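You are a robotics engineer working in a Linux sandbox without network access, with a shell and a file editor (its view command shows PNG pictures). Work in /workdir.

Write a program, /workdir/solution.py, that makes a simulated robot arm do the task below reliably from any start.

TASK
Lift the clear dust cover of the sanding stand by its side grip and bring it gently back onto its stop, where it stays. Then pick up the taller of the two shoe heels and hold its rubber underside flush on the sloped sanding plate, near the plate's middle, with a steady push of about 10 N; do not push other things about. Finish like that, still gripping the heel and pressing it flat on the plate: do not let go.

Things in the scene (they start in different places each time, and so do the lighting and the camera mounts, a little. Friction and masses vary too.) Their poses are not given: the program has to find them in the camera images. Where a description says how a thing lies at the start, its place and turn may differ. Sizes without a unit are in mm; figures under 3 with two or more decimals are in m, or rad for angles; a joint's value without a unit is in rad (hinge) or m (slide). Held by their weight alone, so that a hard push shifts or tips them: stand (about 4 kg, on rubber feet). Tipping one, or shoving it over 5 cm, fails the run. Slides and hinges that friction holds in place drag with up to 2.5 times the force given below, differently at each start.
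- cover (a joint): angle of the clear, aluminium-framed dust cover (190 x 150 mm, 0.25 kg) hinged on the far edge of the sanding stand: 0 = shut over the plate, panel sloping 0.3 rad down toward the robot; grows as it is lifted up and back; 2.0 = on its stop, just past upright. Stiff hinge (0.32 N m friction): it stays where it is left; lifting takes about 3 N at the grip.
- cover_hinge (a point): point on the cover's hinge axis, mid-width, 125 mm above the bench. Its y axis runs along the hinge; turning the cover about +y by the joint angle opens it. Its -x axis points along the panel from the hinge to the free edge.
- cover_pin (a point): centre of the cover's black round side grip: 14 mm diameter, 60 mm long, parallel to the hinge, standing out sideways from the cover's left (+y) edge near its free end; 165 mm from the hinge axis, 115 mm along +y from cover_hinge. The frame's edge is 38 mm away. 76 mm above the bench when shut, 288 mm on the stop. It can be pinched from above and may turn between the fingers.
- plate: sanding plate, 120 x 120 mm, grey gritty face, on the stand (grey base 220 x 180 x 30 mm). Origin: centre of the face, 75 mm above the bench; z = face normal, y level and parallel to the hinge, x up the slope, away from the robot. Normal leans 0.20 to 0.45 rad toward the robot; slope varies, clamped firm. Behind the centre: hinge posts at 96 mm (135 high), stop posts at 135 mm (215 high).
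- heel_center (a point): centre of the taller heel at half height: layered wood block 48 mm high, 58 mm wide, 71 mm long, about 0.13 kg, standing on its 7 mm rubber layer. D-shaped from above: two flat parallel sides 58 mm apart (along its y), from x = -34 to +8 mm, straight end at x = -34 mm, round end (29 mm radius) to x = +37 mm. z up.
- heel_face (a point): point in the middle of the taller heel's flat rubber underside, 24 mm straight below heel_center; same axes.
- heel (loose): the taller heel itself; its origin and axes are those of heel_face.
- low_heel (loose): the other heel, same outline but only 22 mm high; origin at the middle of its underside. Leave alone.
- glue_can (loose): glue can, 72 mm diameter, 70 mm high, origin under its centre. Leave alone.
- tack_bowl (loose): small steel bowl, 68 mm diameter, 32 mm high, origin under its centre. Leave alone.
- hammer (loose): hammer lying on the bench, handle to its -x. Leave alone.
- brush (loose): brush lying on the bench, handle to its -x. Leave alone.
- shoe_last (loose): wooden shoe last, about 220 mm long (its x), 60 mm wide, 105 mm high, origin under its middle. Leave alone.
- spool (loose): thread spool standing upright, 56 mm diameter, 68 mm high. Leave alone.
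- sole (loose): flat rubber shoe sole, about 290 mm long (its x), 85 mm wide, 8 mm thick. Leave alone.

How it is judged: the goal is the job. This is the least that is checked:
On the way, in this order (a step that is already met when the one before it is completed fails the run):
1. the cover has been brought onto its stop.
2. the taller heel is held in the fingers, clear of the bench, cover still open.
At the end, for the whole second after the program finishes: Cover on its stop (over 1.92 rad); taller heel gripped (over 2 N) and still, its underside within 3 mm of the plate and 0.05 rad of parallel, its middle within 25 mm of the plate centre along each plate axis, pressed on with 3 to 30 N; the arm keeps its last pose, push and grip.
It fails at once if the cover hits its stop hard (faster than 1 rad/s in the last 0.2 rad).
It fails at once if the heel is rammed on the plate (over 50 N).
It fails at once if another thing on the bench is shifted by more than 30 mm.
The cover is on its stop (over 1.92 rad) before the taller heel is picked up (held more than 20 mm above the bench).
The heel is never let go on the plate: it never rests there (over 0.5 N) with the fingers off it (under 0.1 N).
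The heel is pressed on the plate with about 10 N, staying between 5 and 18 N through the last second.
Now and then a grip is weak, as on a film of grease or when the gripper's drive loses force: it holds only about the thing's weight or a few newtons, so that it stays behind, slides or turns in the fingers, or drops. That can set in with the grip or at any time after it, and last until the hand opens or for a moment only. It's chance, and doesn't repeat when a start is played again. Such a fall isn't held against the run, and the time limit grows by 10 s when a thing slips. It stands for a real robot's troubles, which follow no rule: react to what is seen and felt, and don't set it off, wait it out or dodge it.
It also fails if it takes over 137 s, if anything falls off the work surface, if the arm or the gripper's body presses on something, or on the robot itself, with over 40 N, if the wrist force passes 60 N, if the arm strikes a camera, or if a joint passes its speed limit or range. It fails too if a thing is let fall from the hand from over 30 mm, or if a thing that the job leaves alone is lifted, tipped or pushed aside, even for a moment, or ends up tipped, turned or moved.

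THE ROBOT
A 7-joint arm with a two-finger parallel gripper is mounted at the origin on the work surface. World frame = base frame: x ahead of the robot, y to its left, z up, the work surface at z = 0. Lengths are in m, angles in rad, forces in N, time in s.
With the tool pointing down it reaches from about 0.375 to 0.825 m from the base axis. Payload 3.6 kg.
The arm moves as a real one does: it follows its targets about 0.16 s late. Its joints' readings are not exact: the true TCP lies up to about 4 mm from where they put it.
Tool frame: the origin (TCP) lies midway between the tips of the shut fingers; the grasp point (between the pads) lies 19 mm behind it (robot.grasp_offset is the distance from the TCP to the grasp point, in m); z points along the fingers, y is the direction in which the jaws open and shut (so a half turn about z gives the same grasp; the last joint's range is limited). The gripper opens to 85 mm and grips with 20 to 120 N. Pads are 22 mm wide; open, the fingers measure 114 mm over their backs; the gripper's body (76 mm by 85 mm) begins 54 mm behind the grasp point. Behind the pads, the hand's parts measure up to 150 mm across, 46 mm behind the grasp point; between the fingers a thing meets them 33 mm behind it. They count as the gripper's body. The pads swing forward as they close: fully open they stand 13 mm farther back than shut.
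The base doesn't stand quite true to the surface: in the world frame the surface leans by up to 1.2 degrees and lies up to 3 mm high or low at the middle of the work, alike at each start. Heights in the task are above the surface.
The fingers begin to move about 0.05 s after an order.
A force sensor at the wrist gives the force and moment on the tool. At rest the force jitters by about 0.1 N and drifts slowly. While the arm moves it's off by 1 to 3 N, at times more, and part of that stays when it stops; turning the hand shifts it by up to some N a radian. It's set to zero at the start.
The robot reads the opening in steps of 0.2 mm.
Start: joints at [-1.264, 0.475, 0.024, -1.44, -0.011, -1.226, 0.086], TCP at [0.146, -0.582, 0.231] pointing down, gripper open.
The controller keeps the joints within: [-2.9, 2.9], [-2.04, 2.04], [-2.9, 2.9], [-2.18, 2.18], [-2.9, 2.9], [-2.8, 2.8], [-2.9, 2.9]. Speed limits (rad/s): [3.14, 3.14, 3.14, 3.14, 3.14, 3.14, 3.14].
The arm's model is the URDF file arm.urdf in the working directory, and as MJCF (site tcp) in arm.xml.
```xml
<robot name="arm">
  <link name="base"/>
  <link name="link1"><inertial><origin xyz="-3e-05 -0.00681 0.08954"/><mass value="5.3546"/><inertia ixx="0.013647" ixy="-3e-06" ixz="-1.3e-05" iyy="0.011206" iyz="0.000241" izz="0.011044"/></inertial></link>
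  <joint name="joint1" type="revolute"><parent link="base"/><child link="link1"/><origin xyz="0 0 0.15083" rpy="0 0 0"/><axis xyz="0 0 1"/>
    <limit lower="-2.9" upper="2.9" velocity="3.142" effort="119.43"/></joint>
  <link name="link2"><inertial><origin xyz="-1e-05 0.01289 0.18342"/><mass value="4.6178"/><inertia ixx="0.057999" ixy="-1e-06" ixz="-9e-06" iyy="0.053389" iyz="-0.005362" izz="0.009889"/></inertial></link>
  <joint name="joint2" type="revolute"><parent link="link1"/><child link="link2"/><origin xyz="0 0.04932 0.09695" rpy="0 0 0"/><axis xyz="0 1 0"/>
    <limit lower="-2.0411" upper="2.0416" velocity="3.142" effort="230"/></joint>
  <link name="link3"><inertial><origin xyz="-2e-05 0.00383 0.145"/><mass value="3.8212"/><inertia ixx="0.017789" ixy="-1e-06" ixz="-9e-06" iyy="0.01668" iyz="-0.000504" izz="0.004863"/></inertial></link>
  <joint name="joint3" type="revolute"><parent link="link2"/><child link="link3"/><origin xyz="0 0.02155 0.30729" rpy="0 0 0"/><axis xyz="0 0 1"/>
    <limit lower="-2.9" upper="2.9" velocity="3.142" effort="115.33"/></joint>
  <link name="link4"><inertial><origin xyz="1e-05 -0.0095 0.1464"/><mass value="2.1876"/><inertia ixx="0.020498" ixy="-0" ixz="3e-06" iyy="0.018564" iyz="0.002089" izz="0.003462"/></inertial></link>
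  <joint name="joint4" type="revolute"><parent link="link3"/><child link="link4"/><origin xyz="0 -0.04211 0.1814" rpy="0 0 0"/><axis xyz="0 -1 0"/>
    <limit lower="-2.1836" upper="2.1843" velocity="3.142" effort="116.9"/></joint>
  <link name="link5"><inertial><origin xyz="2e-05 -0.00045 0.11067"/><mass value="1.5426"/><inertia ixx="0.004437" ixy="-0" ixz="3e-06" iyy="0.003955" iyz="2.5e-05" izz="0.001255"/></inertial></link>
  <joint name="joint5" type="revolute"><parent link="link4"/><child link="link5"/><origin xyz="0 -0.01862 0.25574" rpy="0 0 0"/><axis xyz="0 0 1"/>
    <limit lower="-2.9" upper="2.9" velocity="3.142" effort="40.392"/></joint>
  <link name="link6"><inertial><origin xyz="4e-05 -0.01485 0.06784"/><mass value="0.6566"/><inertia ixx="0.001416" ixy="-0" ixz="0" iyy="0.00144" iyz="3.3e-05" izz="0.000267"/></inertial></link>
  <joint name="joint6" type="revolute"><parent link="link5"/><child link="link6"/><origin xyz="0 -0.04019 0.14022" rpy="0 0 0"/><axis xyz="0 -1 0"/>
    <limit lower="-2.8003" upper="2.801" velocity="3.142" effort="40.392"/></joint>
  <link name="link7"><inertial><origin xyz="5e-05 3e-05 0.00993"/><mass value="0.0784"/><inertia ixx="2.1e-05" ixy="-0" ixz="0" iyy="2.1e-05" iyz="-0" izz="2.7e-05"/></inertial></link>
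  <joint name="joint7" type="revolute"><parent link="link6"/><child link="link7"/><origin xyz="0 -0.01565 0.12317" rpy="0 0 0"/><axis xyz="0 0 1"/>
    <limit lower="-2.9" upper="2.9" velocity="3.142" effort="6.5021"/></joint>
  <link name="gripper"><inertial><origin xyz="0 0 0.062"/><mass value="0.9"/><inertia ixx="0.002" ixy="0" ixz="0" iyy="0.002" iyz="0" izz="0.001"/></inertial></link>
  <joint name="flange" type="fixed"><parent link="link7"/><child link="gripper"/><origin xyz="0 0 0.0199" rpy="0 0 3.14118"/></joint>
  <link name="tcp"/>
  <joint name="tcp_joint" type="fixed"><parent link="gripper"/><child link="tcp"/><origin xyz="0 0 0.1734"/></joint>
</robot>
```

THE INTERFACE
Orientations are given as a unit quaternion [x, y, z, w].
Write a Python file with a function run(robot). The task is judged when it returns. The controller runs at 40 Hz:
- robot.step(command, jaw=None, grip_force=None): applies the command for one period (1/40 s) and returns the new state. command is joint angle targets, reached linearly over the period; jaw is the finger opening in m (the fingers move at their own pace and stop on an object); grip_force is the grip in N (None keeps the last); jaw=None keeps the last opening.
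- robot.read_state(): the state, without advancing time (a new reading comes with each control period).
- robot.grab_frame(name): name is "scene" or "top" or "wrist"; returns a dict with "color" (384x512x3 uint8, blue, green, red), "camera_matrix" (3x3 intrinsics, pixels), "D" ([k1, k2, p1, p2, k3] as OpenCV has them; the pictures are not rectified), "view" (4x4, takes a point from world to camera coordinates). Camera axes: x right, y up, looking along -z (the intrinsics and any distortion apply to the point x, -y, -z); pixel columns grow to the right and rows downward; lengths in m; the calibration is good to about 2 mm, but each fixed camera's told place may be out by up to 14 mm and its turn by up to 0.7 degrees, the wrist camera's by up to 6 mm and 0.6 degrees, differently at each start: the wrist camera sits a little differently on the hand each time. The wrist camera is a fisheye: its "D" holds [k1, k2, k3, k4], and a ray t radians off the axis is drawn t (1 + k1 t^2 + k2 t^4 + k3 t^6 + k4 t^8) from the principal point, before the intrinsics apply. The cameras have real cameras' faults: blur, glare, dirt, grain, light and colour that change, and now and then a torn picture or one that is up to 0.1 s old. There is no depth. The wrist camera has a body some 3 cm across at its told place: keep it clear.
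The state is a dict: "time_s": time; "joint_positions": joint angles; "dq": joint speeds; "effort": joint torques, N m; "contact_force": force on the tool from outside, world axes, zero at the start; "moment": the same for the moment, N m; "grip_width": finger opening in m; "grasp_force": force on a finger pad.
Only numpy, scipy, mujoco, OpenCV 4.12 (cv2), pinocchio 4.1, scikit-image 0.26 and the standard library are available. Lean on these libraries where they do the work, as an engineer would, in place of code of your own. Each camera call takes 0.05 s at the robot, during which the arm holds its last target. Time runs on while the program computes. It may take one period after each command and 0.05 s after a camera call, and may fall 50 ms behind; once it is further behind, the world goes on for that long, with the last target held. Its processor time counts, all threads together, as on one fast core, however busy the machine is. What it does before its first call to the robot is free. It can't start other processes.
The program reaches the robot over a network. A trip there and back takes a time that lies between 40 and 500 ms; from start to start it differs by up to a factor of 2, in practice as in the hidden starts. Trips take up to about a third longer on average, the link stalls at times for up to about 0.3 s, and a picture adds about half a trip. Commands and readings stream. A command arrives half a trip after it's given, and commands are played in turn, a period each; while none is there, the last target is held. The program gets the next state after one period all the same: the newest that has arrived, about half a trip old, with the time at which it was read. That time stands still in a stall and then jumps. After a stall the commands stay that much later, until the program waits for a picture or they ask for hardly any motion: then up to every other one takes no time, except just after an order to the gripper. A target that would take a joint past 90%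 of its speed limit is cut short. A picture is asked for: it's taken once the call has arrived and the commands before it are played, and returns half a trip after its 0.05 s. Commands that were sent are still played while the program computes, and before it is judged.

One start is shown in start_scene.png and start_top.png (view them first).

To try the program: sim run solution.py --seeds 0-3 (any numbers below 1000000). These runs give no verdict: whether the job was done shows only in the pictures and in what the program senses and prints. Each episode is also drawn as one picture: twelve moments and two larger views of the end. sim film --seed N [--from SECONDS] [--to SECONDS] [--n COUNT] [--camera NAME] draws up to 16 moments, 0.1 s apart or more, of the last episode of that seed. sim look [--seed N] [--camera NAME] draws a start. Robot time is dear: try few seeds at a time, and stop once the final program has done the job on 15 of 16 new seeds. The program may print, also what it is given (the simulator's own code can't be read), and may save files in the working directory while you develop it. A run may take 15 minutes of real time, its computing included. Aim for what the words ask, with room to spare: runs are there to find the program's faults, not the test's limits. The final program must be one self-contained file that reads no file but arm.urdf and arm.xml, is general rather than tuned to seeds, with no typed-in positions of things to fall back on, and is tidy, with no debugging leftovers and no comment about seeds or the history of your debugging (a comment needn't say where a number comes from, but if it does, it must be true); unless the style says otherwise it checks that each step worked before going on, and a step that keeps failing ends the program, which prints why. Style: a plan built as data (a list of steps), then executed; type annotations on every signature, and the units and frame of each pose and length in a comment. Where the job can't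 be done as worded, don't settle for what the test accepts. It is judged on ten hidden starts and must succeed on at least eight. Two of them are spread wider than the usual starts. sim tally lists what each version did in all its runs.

```bash
cd /workdir && ls -la && cat arm.xml && sim --help; nproc; python3 --version
```

View /workdir/start_scene.png

View /workdir/start_top.png

```text
total 556
drwxr-xr-x  3 agent agent   4096 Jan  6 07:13 .
drwxr-xr-x 23 root  root    4096 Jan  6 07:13 ..
-rw-r--r--  1 agent agent   3479 Jan  1  1970 arm.urdf
-rw-r--r--  1 agent agent   2422 Jan  1  1970 arm.xml
drwxr-xr-x  2 agent agent   4096 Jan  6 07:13 pics
-rw-r--r--  1 agent agent 281939 Jan  1  1970 start_scene.png
-rw-r--r--  1 agent agent 264843 Jan  1  1970 start_top.png
<mujoco model="arm">
  <compiler angle="radian" eulerseq="XYZ"/>
  <worldbody>
    <body name="link1" pos="0 0 0.15083" euler="0 0 0">
      <joint name="joint1" axis="0 0 1" range="-2.9 2.9" armature="0.695"/>
      <inertial pos="-3e-05 -0.00681 0.08954" mass="5.3546" fullinertia="0.013647 0.011206 0.011044 -3e-06 -1.3e-05 0.000241"/>
      <body name="link2" pos="0 0.04932 0.09695" euler="0 0 0">
        <joint name="joint2" axis="0 1 0" range="-2.0411 2.0416" armature="1.37"/>
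        <inertial pos="-1e-05 0.01289 0.18342" mass="4.6178" fullinertia="0.057999 0.053389 0.009889 -1e-06 -9e-06 -0.005362"/>
        <body name="link3" pos="0 0.02155 0.30729" euler="0 0 0">
          <joint name="joint3" axis="0 0 1" range="-2.9 2.9" armature="0.344"/>
          <inertial pos="-2e-05 0.00383 0.145" mass="3.8212" fullinertia="0.017789 0.01668 0.004863 -1e-06 -9e-06 -0.000504"/>
          <body name="link4" pos="0 -0.04211 0.1814" euler="0 0 0">
            <joint name="joint4" axis="0 -1 0" range="-2.1836 2.1843" armature="0.401"/>
            <inertial pos="1e-05 -0.0095 0.1464" mass="2.1876" fullinertia="0.020498 0.018564 0.003462 -0 3e-06 0.002089"/>
            <body name="link5" pos="0 -0.01862 0.25574" euler="0 0 0">
              <joint name="joint5" axis="0 0 1" range="-2.9 2.9" armature="0.0459"/>
              <inertial pos="2e-05 -0.00045 0.11067" mass="1.5426" fullinertia="0.004437 0.003955 0.001255 -0 3e-06 2.5e-05"/>
              <body name="link6" pos="0 -0.04019 0.14022" euler="0 0 0">
                <joint name="joint6" axis="0 -1 0" range="-2.8003 2.801" armature="0.0444"/>
                <inertial pos="4e-05 -0.01485 0.06784" mass="0.6566" fullinertia="0.001416 0.00144 0.000267 -0 0 3.3e-05"/>
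                <body name="link7" pos="0 -0.01565 0.12317" euler="0 0 0">
                  <joint name="joint7" axis="0 0 1" range="-2.9 2.9" armature="0.00409"/>
                  <inertial pos="5e-05 3e-05 0.00993" mass="0.0784" fullinertia="2.1e-05 2.1e-05 2.7e-05 -0 0 -0"/>
                  <body name="gripper" pos="0 0 0.0199" euler="0 0 3.14118">
                    <inertial pos="0 0 0.062" mass="0.9" diaginertia="0.002 0.002 0.001"/>
                    <site name="tcp" pos="0 0 0.1734"/>
                  </body>
                </body>
              </body>
            </body>
          </body>
        </body>
      </body>
    </body>
  </worldbody>
</mujoco>usage: sim [-h] {run,look,film,tally} ...

positional arguments:
  {run,look,film,tally}

options:
  -h, --help            show this help message and exit
4
Python 3.13.15
```

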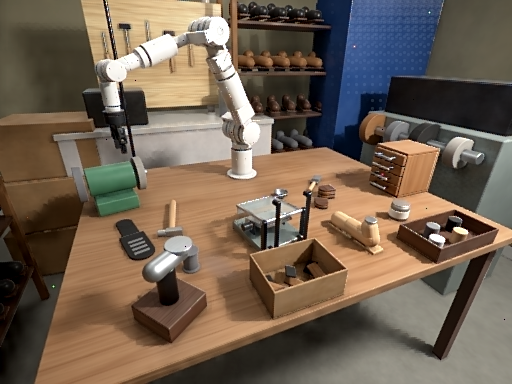

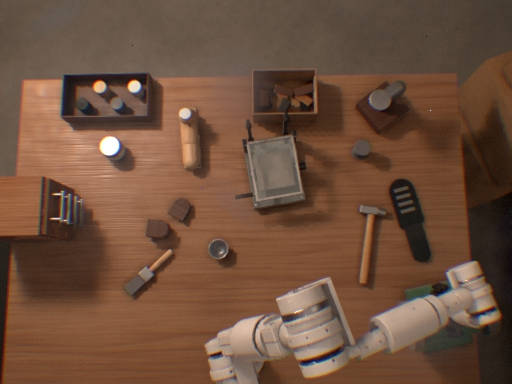

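```bash
cd /workdir && sim run --help; sim look --help; sim film --help; sim tally --help; ls pics; cat arm.urdf | head -5; python3 -c "import mujoco, cv2, scipy, numpy; print(mujoco.__version__, cv2.__version__, scipy.__version__, numpy.__version__)"; pip list 2>/dev/null
```

```text
usage: sim run [-h] [--seeds SEEDS] [--film] program

positional arguments:
  program

options:
  -h, --help     show this help message and exit
  --seeds SEEDS
  --film
usage: sim look [-h] [--seed SEED] [--camera CAMERA]

options:
  -h, --help       show this help message and exit
  --seed SEED
  --camera CAMERA
usage: sim film [-h] [--seed SEED] [--from START] [--to STOP] [--n N]
                [--camera CAMERA]

options:
  -h, --help       show this help message and exit
  --seed SEED
  --from START
  --to STOP
  --n N
  --camera CAMERA
usage: sim tally [-h] [program]

positional arguments:
  program

options:
  -h, --help  show this help message and exit
<robot name="arm">
  <link name="base"/>
  <link name="link1"><inertial><origin xyz="-3e-05 -0.00681 0.08954"/><mass value="5.3546"/><inertia ixx="0.013647" ixy="-3e-06" ixz="-1.3e-05" iyy="0.011206" iyz="0.000241" izz="0.011044"/></inertial></link>
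  <joint name="joint1" type="revolute"><parent link="base"/><child link="link1"/><origin xyz="0 0 0.15083" rpy="0 0 0"/><axis xyz="0 0 1"/>
    <limit lower="-2.9" upper="2.9" velocity="3.142" effort="119.43"/></joint>
3.10.0 4.12.0 1.16.1 2.3.5
```

```bash
cd /workdir && for s in 0 1 2 3 4 5; do sim look --seed $s --camera top; done; sim look --seed 0 --camera wrist; sim look --seed 0 --camera scene; ls -la pics
```

```text
picture: /workdir/pics/look_1.png
picture: /workdir/pics/look_2.png
picture: /workdir/pics/look_3.png
picture: /workdir/pics/look_4.png
picture: /workdir/pics/look_5.png
picture: /workdir/pics/look_6.png
picture: /workdir/pics/look_7.png
picture: /workdir/pics/look_8.png
total 2304
drwxr-xr-x 2 agent agent   4096 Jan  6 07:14 .
drwxr-xr-x 3 agent agent   4096 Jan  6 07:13 ..
-rw-r--r-- 1 agent agent 268650 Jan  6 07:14 look_1.png
-rw-r--r-- 1 agent agent 270581 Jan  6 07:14 look_2.png
-rw-r--r-- 1 agent agent 333837 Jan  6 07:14 look_3.png
-rw-r--r-- 1 agent agent 279345 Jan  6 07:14 look_4.png
-rw-r--r-- 1 agent agent 265455 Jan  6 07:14 look_5.png
-rw-r--r-- 1 agent agent 267521 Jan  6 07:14 look_6.png
-rw-r--r-- 1 agent agent 201437 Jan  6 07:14 look_7.png
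-rw-r--r-- 1 agent agent 445727 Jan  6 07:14 look_8.png
```

```bash
cd /workdir && mkdir -p dev && python3 -c "
import cv2, numpy as np
ims=[cv2.imread(f'pics/look_{i}.png') for i in range(1,9)]
print([i.shape for i in ims])
m=np.vstack([np.hstack(ims[0:3]),np.hstack(ims[3:6])])
cv2.imwrite('dev/m.png',m)
cv2.imwrite('dev/m2.png',cv2.resize(np.hstack(ims[6:8]),None,fx=1.8,fy=1.8,interpolation=cv2.INTER_CUBIC))
"
```

View /workdir/dev/m.png

View /workdir/dev/m2.png

```text
[(384, 512, 3), (384, 512, 3), (384, 512, 3), (384, 512, 3), (384, 512, 3), (384, 512, 3), (384, 512, 3), (384, 512, 3)]
```

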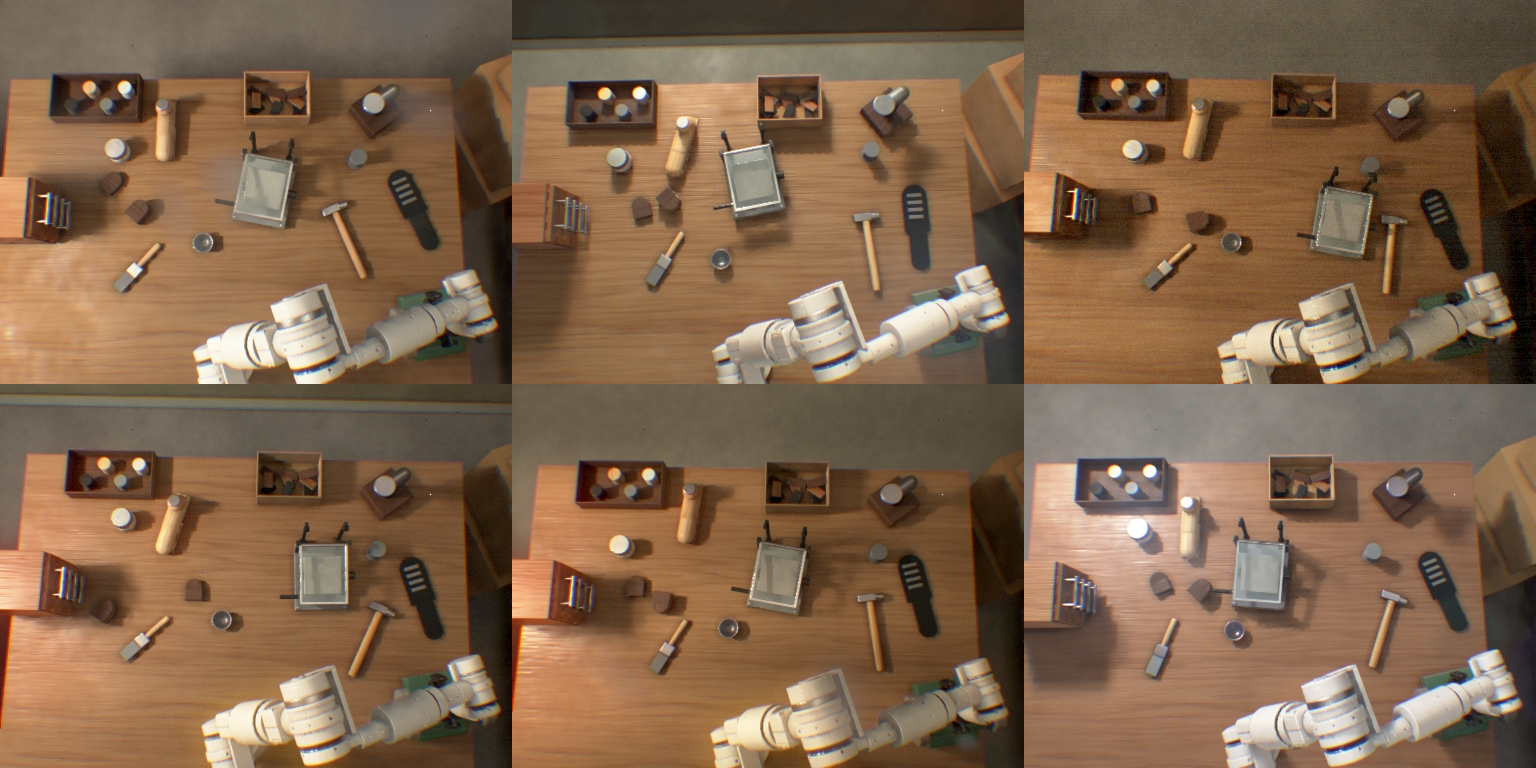

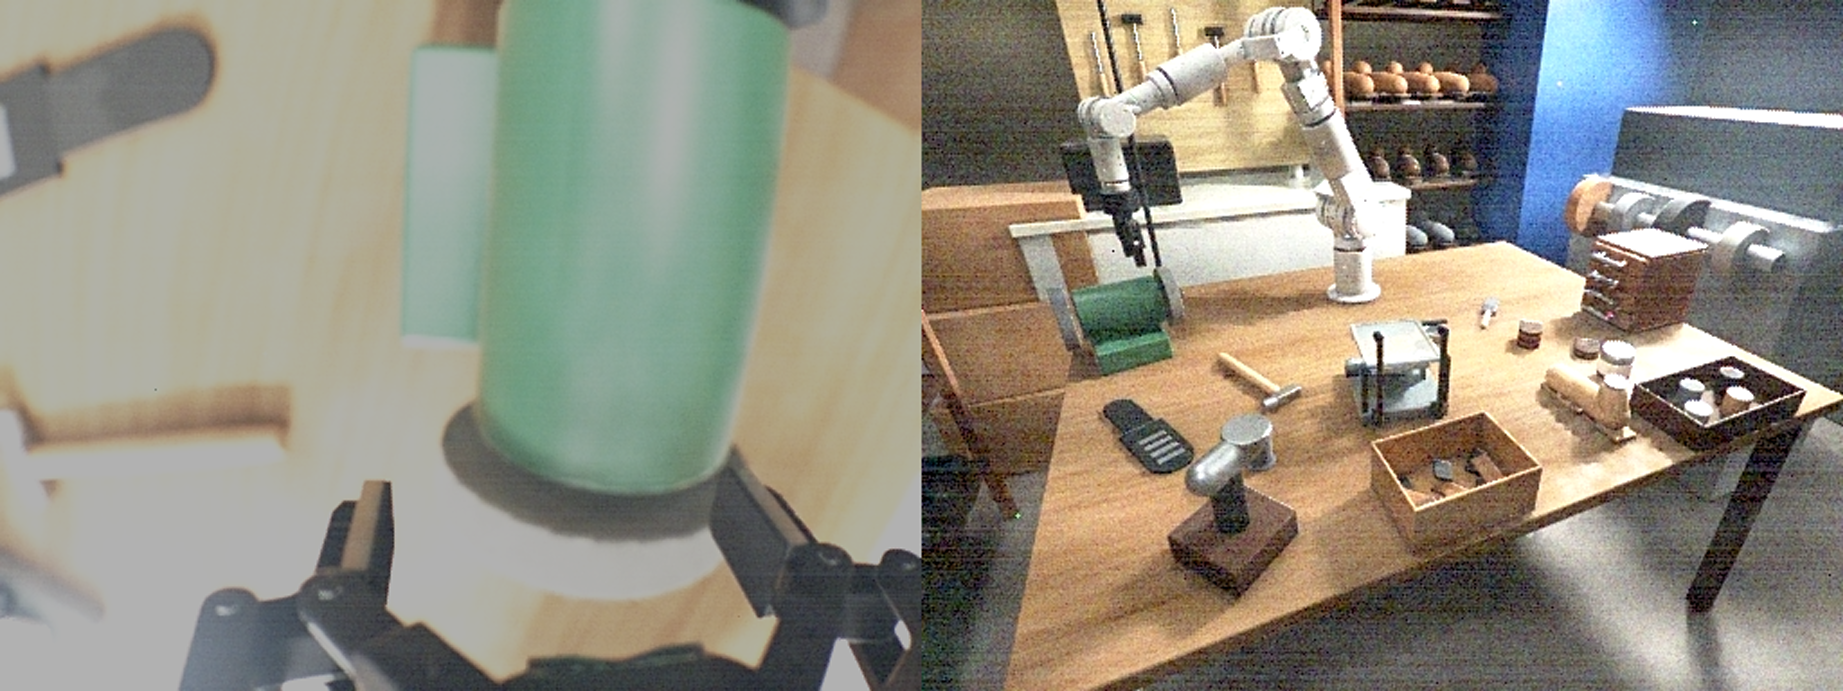

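```bash
cd /workdir && cat > dev/probe.py <<'E'
import numpy as np, pickle, time
def run(robot):
    s=robot.read_state(); print(s, robot.grasp_offset, [a for a in dir(robot) if not a.startswith('_')])
    out={'s':s}
    for n in ('top','scene','wrist'):
        f=robot.grab_frame(n); out[n]=f
        print(n,{k:(np.round(v,4).tolist() if k!='color' else v.shape) for k,v in f.items()}, robot.read_state()['time_s'])
    q=np.array(s['joint_positions'])
    for i in range(6):
        s=robot.step(q); print(s['time_s'],np.round(s['contact_force'],2),np.round(s['moment'],3))
    pickle.dump(out,open('dev/probe_%d.pkl'%int(time.time()*1000),'wb'))
E
sim run dev/probe.py --seeds 0-1; ls dev pics
```

```text
seed 0: ran (3.26 s)
  peaks (forces smoothed over 0.04 s; joint_speed as a share of its limit): {'wrist_N': 0.06, 'joint_speed': 0.01}
  printed:
    {'time_s': 0.0, 'joint_positions': array([-1.26708482,  0.47554475,  0.02655072, -1.44377488, -0.00818132,
           -1.22395372,  0.08429444]), 'dq': array([-0.00217688, -0.00124624, -0.00168707,  0.00027645,  0.00091418,
            0.0030769 ,  0.00044432]), 'effort': array([ 7.30873718e-02, -4.90446962e+01, -2.36514348e+00,  1.35116487e+01,
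           -1.20581734e+00, -1.11552987e-01,  1.41936467e-02]), 'contact_force': array([0., 0., 0.]), 'moment': array([-0.00145145, -0.00093885, -0.00218321]), 'grasp_force': 0.0, 'grip_width': 0.08534499999999999} 0.0187 ['Unreachable', 'grab_frame', 'grasp_offset', 'read_state', 'step']
    top {'color': (384, 512, 3), 'camera_matrix': [[484.0533, 0.0, 268.94], [0.0, 484.0533, 202.9133], [0.0, 0.0, 1.0]], 'D': [-0.0024, 0.0, 0.0, 0.0, 0.0], 'view': [[-0.013, -0.9998, 0.0161, -0.1252], [0.9853, -0.0101, 0.1704, -0.5161], [-0.1702, 0.018, 0.9853, -1.5573], [0.0, 0.0, 0.0, 1.0]]} 0.375
    scene {'color': (384, 512, 3), 'camera_matrix': [[278.9333, 0.0, 255.7667], [0.0, 278.9333, 191.7667], [0.0, 0.0, 1.0]], 'D': [0.0, 0.0, 0.0, 0.0, 0.0], 'view': [[0.4087, 0.9127, -0.0048, -0.095], [-0.4364, 0.2, 0.8772, 0.1458], [0.8016, -0.3564, 0.48, -1.5941], [0.0, 0.0, 0.0, 1.0]]} 0.925
    wrist {'color': (384, 512, 3), 'camera_matrix': [[335.44, 0.0, 255.5], [0.0, 335.2, 191.5], [0.0, 0.0, 1.0]], 'D': [-0.012, 0.0, 0.0, 0.0], 'view': [[-0.97, -0.2432, -0.0037, 0.0267], [0.2307, -0.9149, -0.3312, -0.5228], [0.0772, -0.3221, 0.9436, -0.5784], [0.0, 0.0, 0.0, 1.0]]} 1.4667
    1.4917 [ 0.01 -0.08 -0.06] [ 0.002  0.001 -0.001]
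    1.5167 [-0.04 -0.03 -0.  ] [-0.001  0.001 -0.007]
    1.55 [ 0.1  -0.1  -0.03] [-0.001 -0.002  0.   ]
    1.5667 [ 0.04 -0.08 -0.  ] [ 0.004 -0.003  0.004]
    1.5917 [ 0.06 -0.08  0.06] [-0.001 -0.003  0.003]
    1.6167 [-0.01 -0.16  0.  ] [-0.003 -0.001  0.006]
seed 1: ran (4.13 s)
  peaks (forces smoothed over 0.04 s; joint_speed as a share of its limit): {'wrist_N': 0.06, 'joint_speed': 0.01}
  printed:
    {'time_s': 0.0, 'joint_positions': array([-1.26706948,  0.4755588 ,  0.02652934, -1.44379014, -0.00817699,
           -1.22391317,  0.08426414]), 'dq': array([-0.00187726, -0.0004853 ,  0.00222214,  0.00204902,  0.00117139,
            0.00152161,  0.00103134]), 'effort': array([ 7.51536141e-02, -4.90293214e+01, -2.35775225e+00,  1.35299507e+01,
           -1.19212166e+00, -1.05647985e-01,  1.39529186e-02]), 'contact_force': array([0., 0., 0.]), 'moment': array([ 0.00215441, -0.0049292 ,  0.00145835]), 'grasp_force': 0.0, 'grip_width': 0.08534499999999999} 0.0187 ['Unreachable', 'grab_frame', 'grasp_offset', 'read_state', 'step']
    top {'color': (384, 512, 3), 'camera_matrix': [[484.0533, 0.0, 268.94], [0.0, 484.0533, 202.9133], [0.0, 0.0, 1.0]], 'D': [-0.0024, 0.0, 0.0, 0.0, 0.0], 'view': [[-0.0196, -0.9998, 0.0052, -0.0928], [0.984, -0.0184, 0.177, -0.5027], [-0.1769, 0.0086, 0.9842, -1.574], [0.0, 0.0, 0.0, 1.0]]} 0.5167
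    scene {'color': (384, 512, 3), 'camera_matrix': [[278.9333, 0.0, 255.7667], [0.0, 278.9333, 191.7667], [0.0, 0.0, 1.0]], 'D': [0.0, 0.0, 0.0, 0.0, 0.0], 'view': [[0.4266, 0.9044, 0.0001, -0.1119], [-0.4136, 0.195, 0.8893, 0.1513], [0.8043, -0.3795, 0.4573, -1.587], [0.0, 0.0, 0.0, 1.0]]} 1.3667
    wrist {'color': (384, 512, 3), 'camera_matrix': [[335.44, 0.0, 255.5], [0.0, 335.2, 191.5], [0.0, 0.0, 1.0]], 'D': [-0.012, 0.0, 0.0, 0.0], 'view': [[-0.97, -0.2432, -0.0037, 0.0267], [0.2307, -0.9149, -0.3312, -0.5228], [0.0772, -0.3221, 0.9436, -0.5784], [0.0, 0.0, 0.0, 1.0]]} 2.1583
    2.1833 [-0.07  0.12 -0.09] [-0.     0.    -0.004]
    2.2167 [-0.1  -0.17  0.03] [0.002 0.001 0.003]
    2.2417 [ 0.04 -0.05  0.14] [-0.003 -0.007 -0.002]
    2.2667 [ 0.   -0.06  0.12] [-0.004 -0.002 -0.001]
    2.2917 [0.13 0.08 0.13] [-0.004 -0.001  0.003]
    2.3083 [0.03 0.11 0.1 ] [-0.003 -0.001  0.003]
seed 0 drawn, picture: /workdir/pics/film_2_0.png
seed 1 drawn, picture: /workdir/pics/film_2_1.png
2 run
dev:
m.png
m2.png
probe.py
probe_1799219702066.pkl
probe_1799219702761.pkl

pics:
film_2_0.png
film_2_1.png
look_1.png
look_2.png
look_3.png
look_4.png
look_5.png
look_6.png
look_7.png
look_8.png
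```

```bash
cd /workdir && cat > dev/k.py <<'E'
import numpy as np, pickle, glob, mujoco
np.set_printoptions(precision=4,suppress=True)
m=mujoco.MjModel.from_xml_path('arm.xml'); d=mujoco.MjData(m)
def fk(q):
    d.qpos[:]=q; mujoco.mj_kinematics(m,d); T=np.eye(4); T[:3,:3]=d.site_xmat[0].reshape(3,3); T[:3,3]=d.site_xpos[0]; return T
for f in glob.glob('dev/probe_*.pkl'):
    o=pickle.load(open(f,'rb'))
    T=fk(o['s']['joint_positions']); print(T)
    print(np.linalg.inv(T)@np.linalg.inv(o['wrist']['view']))
    print(np.linalg.inv(o['top']['view'])[:3,3],np.linalg.inv(o['scene']['view'])[:3,3])
print(d.xpos)
E
python3 dev/k.py
```

View /workdir/pics/film_2_0.png

```text
[[ 0.2438 -0.9698  0.0037  0.1466]
 [-0.9698 -0.2437  0.0029 -0.5809]
 [-0.0019 -0.0043 -1.      0.2296]
 [ 0.      0.      0.      1.    ]]
[[-0.0006  0.9442  0.3294  0.0855]
 [ 1.      0.0007 -0.0004 -0.025 ]
 [-0.0007  0.3294 -0.9442 -0.1431]
 [ 0.      0.      0.      1.    ]]
[ 0.2419 -0.1023  1.6242] [ 1.3802 -0.5107  0.6368]
[[ 0.2438 -0.9698  0.0037  0.1466]
 [-0.9698 -0.2438  0.0029 -0.5809]
 [-0.0019 -0.0043 -1.      0.2296]
 [ 0.      0.      0.      1.    ]]
[[-0.0006  0.9442  0.3294  0.0855]
 [ 1.      0.0008 -0.0004 -0.025 ]
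 [-0.0007  0.3294 -0.9442 -0.1432]
 [ 0.      0.      0.      1.    ]]
[ 0.2144 -0.0885  1.6386] [ 1.3867 -0.5305  0.5911]
[[ 0.      0.      0.    ]
 [ 0.      0.      0.1508]
 [ 0.0471  0.0148  0.2478]
 [ 0.1097 -0.1131  0.521 ]
 [ 0.0947 -0.2058  0.6817]
 [ 0.1553 -0.4391  0.5942]
 [ 0.1602 -0.5767  0.5462]
 [ 0.1459 -0.5815  0.4229]
 [ 0.146  -0.5814  0.403 ]]
```

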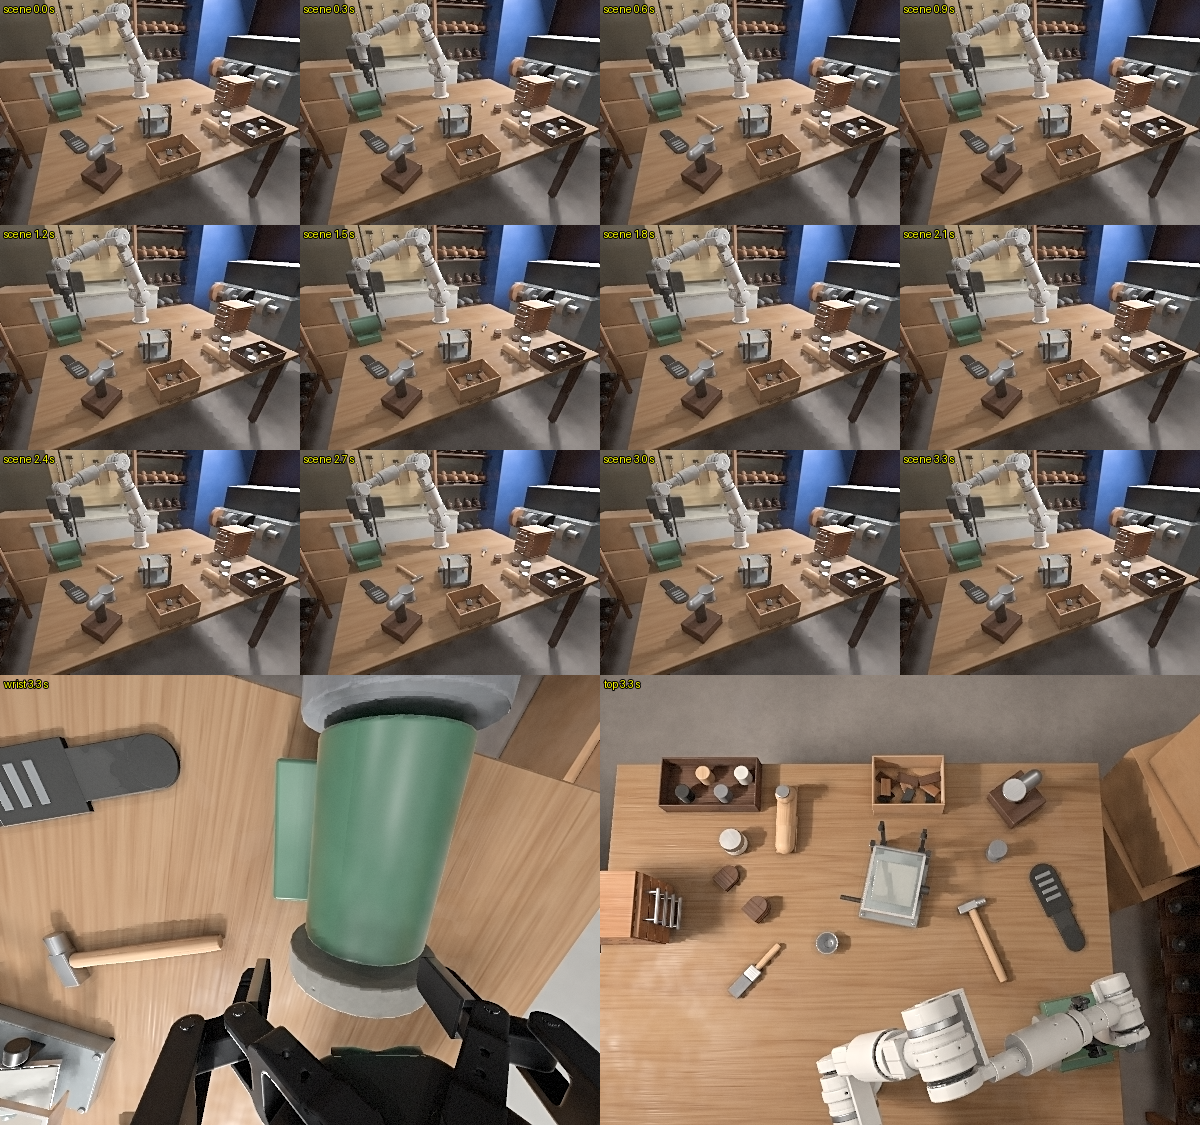

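```bash
cd /workdir && cat > dev/lib.py <<'E'
import numpy as np, mujoco, cv2, pickle
from scipy.spatial.transform import Rotation as Rot, Slerp
np.set_printoptions(precision=4,suppress=True,linewidth=160)
M=mujoco.MjModel.from_xml_path('arm.xml'); Dt=mujoco.MjData(M)
def fk(q):
    Dt.qpos[:]=q; mujoco.mj_kinematics(M,Dt); T=np.eye(4); T[:3,:3]=Dt.site_xmat[0].reshape(3,3); T[:3,3]=Dt.site_xpos[0]; return T
def ik(T,q,it=60):
    q=q.copy()
    for _ in range(it):
        C=fk(q); mujoco.mj_comPos(M,Dt); J=np.zeros((6,7)); mujoco.mj_jacSite(M,Dt,J[:3],J[3:],0)
        e=np.r_[T[:3,3]-C[:3,3],Rot.from_matrix(T[:3,:3]@C[:3,:3].T).as_rotvec()]
        if np.abs(e).max()<1e-6: break
        P=J.T@np.linalg.inv(J@J.T+1e-5*np.eye(6))
        n=np.zeros(7); n[2]=-0.02*q[2]
        dq=P@e+(np.eye(7)-P@J)@n
        q+=dq*min(1,0.3/np.abs(dq).max())
    return q
def pose(p,R):
    T=np.eye(4); T[:3,:3]=R; T[:3,3]=p; return T
def down(yaw): return Rot.from_euler('z',yaw).as_matrix()@np.diag([1.,-1,-1])
MOUNT=np.array([[-0.0006,0.9442,0.3294,0.0855],[1.,0.0007,-0.0004,-0.025],[-0.0007,0.3294,-0.9442,-0.1431],[0,0,0,1]])
def view_pose(target,yaw,dist,tilt=(0,0,0)):
    R=Rot.from_rotvec(tilt).as_matrix()@down(yaw)
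    ray=MOUNT[:3,:3]@np.array([0,np.sin(.15),-np.cos(.15)])
    return pose(np.array(target)-R@(MOUNT[:3,3]+dist*ray),R)
def unproj(f,uv,z):
    K=f['camera_matrix']; C=np.linalg.inv(f['view'])
    r=C[:3,:3]@np.array([(uv[0]-K[0,2])/K[0,0],-(uv[1]-K[1,2])/K[1,1],-1]); return C[:3,3]+r*(z-C[2,3])/r[2]
class Arm:
    def __init__(s,robot): s.r=robot; s.s=robot.read_state(); s.q=np.array(s.s['joint_positions']); s.log=[]
    def step(s,q,**k):
        s.q=q; s.s=s.r.step(q,**k); s.log.append((q.copy(),s.s)); return s.s
    def movej(s,q,v=1.0):
        q0=s.q; n=int(max(0.6,1.875*np.abs((q-q0)*[1,1,1,1,.7,.7,.5]).max()/v)*40)
        for i in range(1,n+1):
            u=i/n; s.step(q0+(q-q0)*(10*u**3-15*u**4+6*u**5))
    def wait(s,t,**k):
        for i in range(int(t*40)): s.step(s.q,**k)
    def solve(s,T):
        az=np.arctan2(T[1,3],T[0,3]); yaw=np.arctan2(T[1,0],T[0,0])
        return ik(T,np.array([az,.45,0,-1.45,0,-1.2,(az-yaw+np.pi)%(2*np.pi)-np.pi]))
    def movel(s,T,dur):
        T0=fk(s.q); sl=Slerp([0,1],Rot.from_matrix([T0[:3,:3],T[:3,:3]])); n=int(dur*40)
        for i in range(1,n+1):
            u=i/n; u=min(1,10*u**3-15*u**4+6*u**5); s.step(ik(pose(T0[:3,3]+u*(T[:3,3]-T0[:3,3]),sl(u).as_matrix()),s.q))
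    def shot(s,n='wrist'):
        f=s.r.grab_frame(n); s.s=s.r.read_state(); f['state']=s.s; f['name']=n; f['qc']=s.q.copy(); return f
E
cat > dev/c1_body.py <<'E'
def run(robot):
    a=Arm(robot); fr=[a.shot('top'),a.shot('scene')]
    S=unproj(fr[0],(265,190),0.1); H=unproj(fr[0],(139,211),.04); L=unproj(fr[0],(113,183),.03); print(S,H,L)
    T=fk(a.q); T[2,3]+=.12; a.movel(T,1.)
    S[2]=.08
    V=[(S,0,.45,(0,0,0)),(S,0,.42,(0,-.6,0)),(S,-1.57,.42,(0.0,0,0)),(S,-1.57,.42,(.5,0,0)),(S,1.57,.42,(0,0,0)),(S,1.57,.42,(-.5,0,0)),(S+[-.07,.1,0],1.57,.3,(0,0,0)),
       (H,1.57,.33,(0,0,0)),((H+L)/2,0,.38,(0,0,0)),((H+L)/2,0,.38,(0,-.6,0)),((H+L)/2,-1.3,.4,(.3,0,0))]
    for v in V:
        T=view_pose(*v); q=a.solve(T); print(T[:3,3],q)
        a.movej(q); a.wait(.4); fr.append(a.shot())
    a.wait(1.,jaw=0.); fr.append(a.shot())
    pickle.dump((fr,a.log),open('dev/c1.pkl','wb'))
E
cat dev/lib.py dev/c1_body.py > dev/c1.py
cat > dev/t.py <<'E'
from lib import *
import glob
o=pickle.load(open(sorted(glob.glob('dev/probe_*.pkl'))[0],'rb')); f=o['top']
S=unproj(f,(265,190),0.1); H=unproj(f,(139,211),.04); L=unproj(f,(113,183),.03); print(S,H,L); S[2]=.08
for v in [(S,0,.45,(0,0,0)),(S,0,.42,(0,-.6,0)),(S,-1.57,.42,(0.0,0,0)),(S,-1.57,.42,(.5,0,0)),(S,1.57,.42,(0,0,0)),(S,1.57,.42,(-.5,0,0)),(S+[-.07,.1,0],1.57,.3,(0,0,0)),
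       (H,1.57,.33,(0,0,0)),((H+L)/2,0,.38,(0,0,0)),((H+L)/2,0,.38,(0,-.6,0)),((H+L)/2,-1.3,.4,(.3,0,0))]:
    T=view_pose(*v); q=Arm.solve(None,T); print(T[:3,3],(T@MOUNT)[:3,3],q,np.abs(fk(q)-T).max())
E
python3 dev/t.py
```

```text
[ 0.5473 -0.1181  0.1   ] [0.4928 0.2976 0.04  ] [0.5903 0.3899 0.03  ]
[ 0.5449 -0.1429  0.3792] [ 0.6304 -0.1179  0.5223] [-0.1957  0.3408  0.0304 -1.2608 -0.0102 -1.5402 -0.1663] 2.1309535071159809e-07
[ 0.3885 -0.1429  0.2981] [ 0.3783 -0.1179  0.4645] [-0.3025 -0.2185 -0.1006 -2.166   0.3357 -0.661  -0.6165] 5.1736925354983754e-08
[ 0.5225 -0.1101  0.3497] [ 0.5476 -0.1956  0.4928] [-0.1269  0.2879  0.0065 -1.4097 -0.0019 -1.444   1.4501] 4.8265899262891175e-08
[ 0.5225 -0.2404  0.3205] [ 0.5476 -0.384   0.4051] [-0.663   0.5393  0.1461 -1.1406  0.3565 -1.7211  1.051 ] 7.484109577626796e-07
[ 0.5721 -0.1261  0.3497] [ 0.5472 -0.0406  0.4928] [-0.1608  0.3922  0.0339 -1.2608 -0.013  -1.4888 -1.698 ] 8.66934354304405e-08
[0.5721 0.0042 0.3205] [0.5472 0.1479 0.4051] [ 0.3919  0.4516 -0.089  -1.4189 -0.4391 -1.4482 -1.1673] 3.2266831370697524e-07
[ 0.5022 -0.0482  0.2317] [0.4772 0.0373 0.3748] [ 0.0178  0.3027 -0.0293 -1.7024  0.0096 -1.1366 -1.5838] 6.392948481319947e-08
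[0.5177 0.273  0.2212] [0.4927 0.3586 0.3643] [ 0.5589  0.4573  0.0068 -1.4975 -0.0033 -1.1867 -1.0033] 1.9788062994218977e-09
[0.5262 0.319  0.2654] [0.6117 0.344  0.4085] [ 0.6003  0.4843  0.0302 -1.3358 -0.0145 -1.3218  0.631 ] 3.2264343350324354e-08
[0.3988 0.319  0.2165] [0.3886 0.344  0.3828] [ 1.221   0.199  -0.2119 -2.173  -0.8678 -0.6218  1.7045] 8.617453279846643e-07
[0.5145 0.2743 0.2752] [0.5615 0.1597 0.3896] [ 0.3711  0.3424  0.0639 -1.5203  0.2732 -1.1656  1.6364] 2.447317110076952e-07
```

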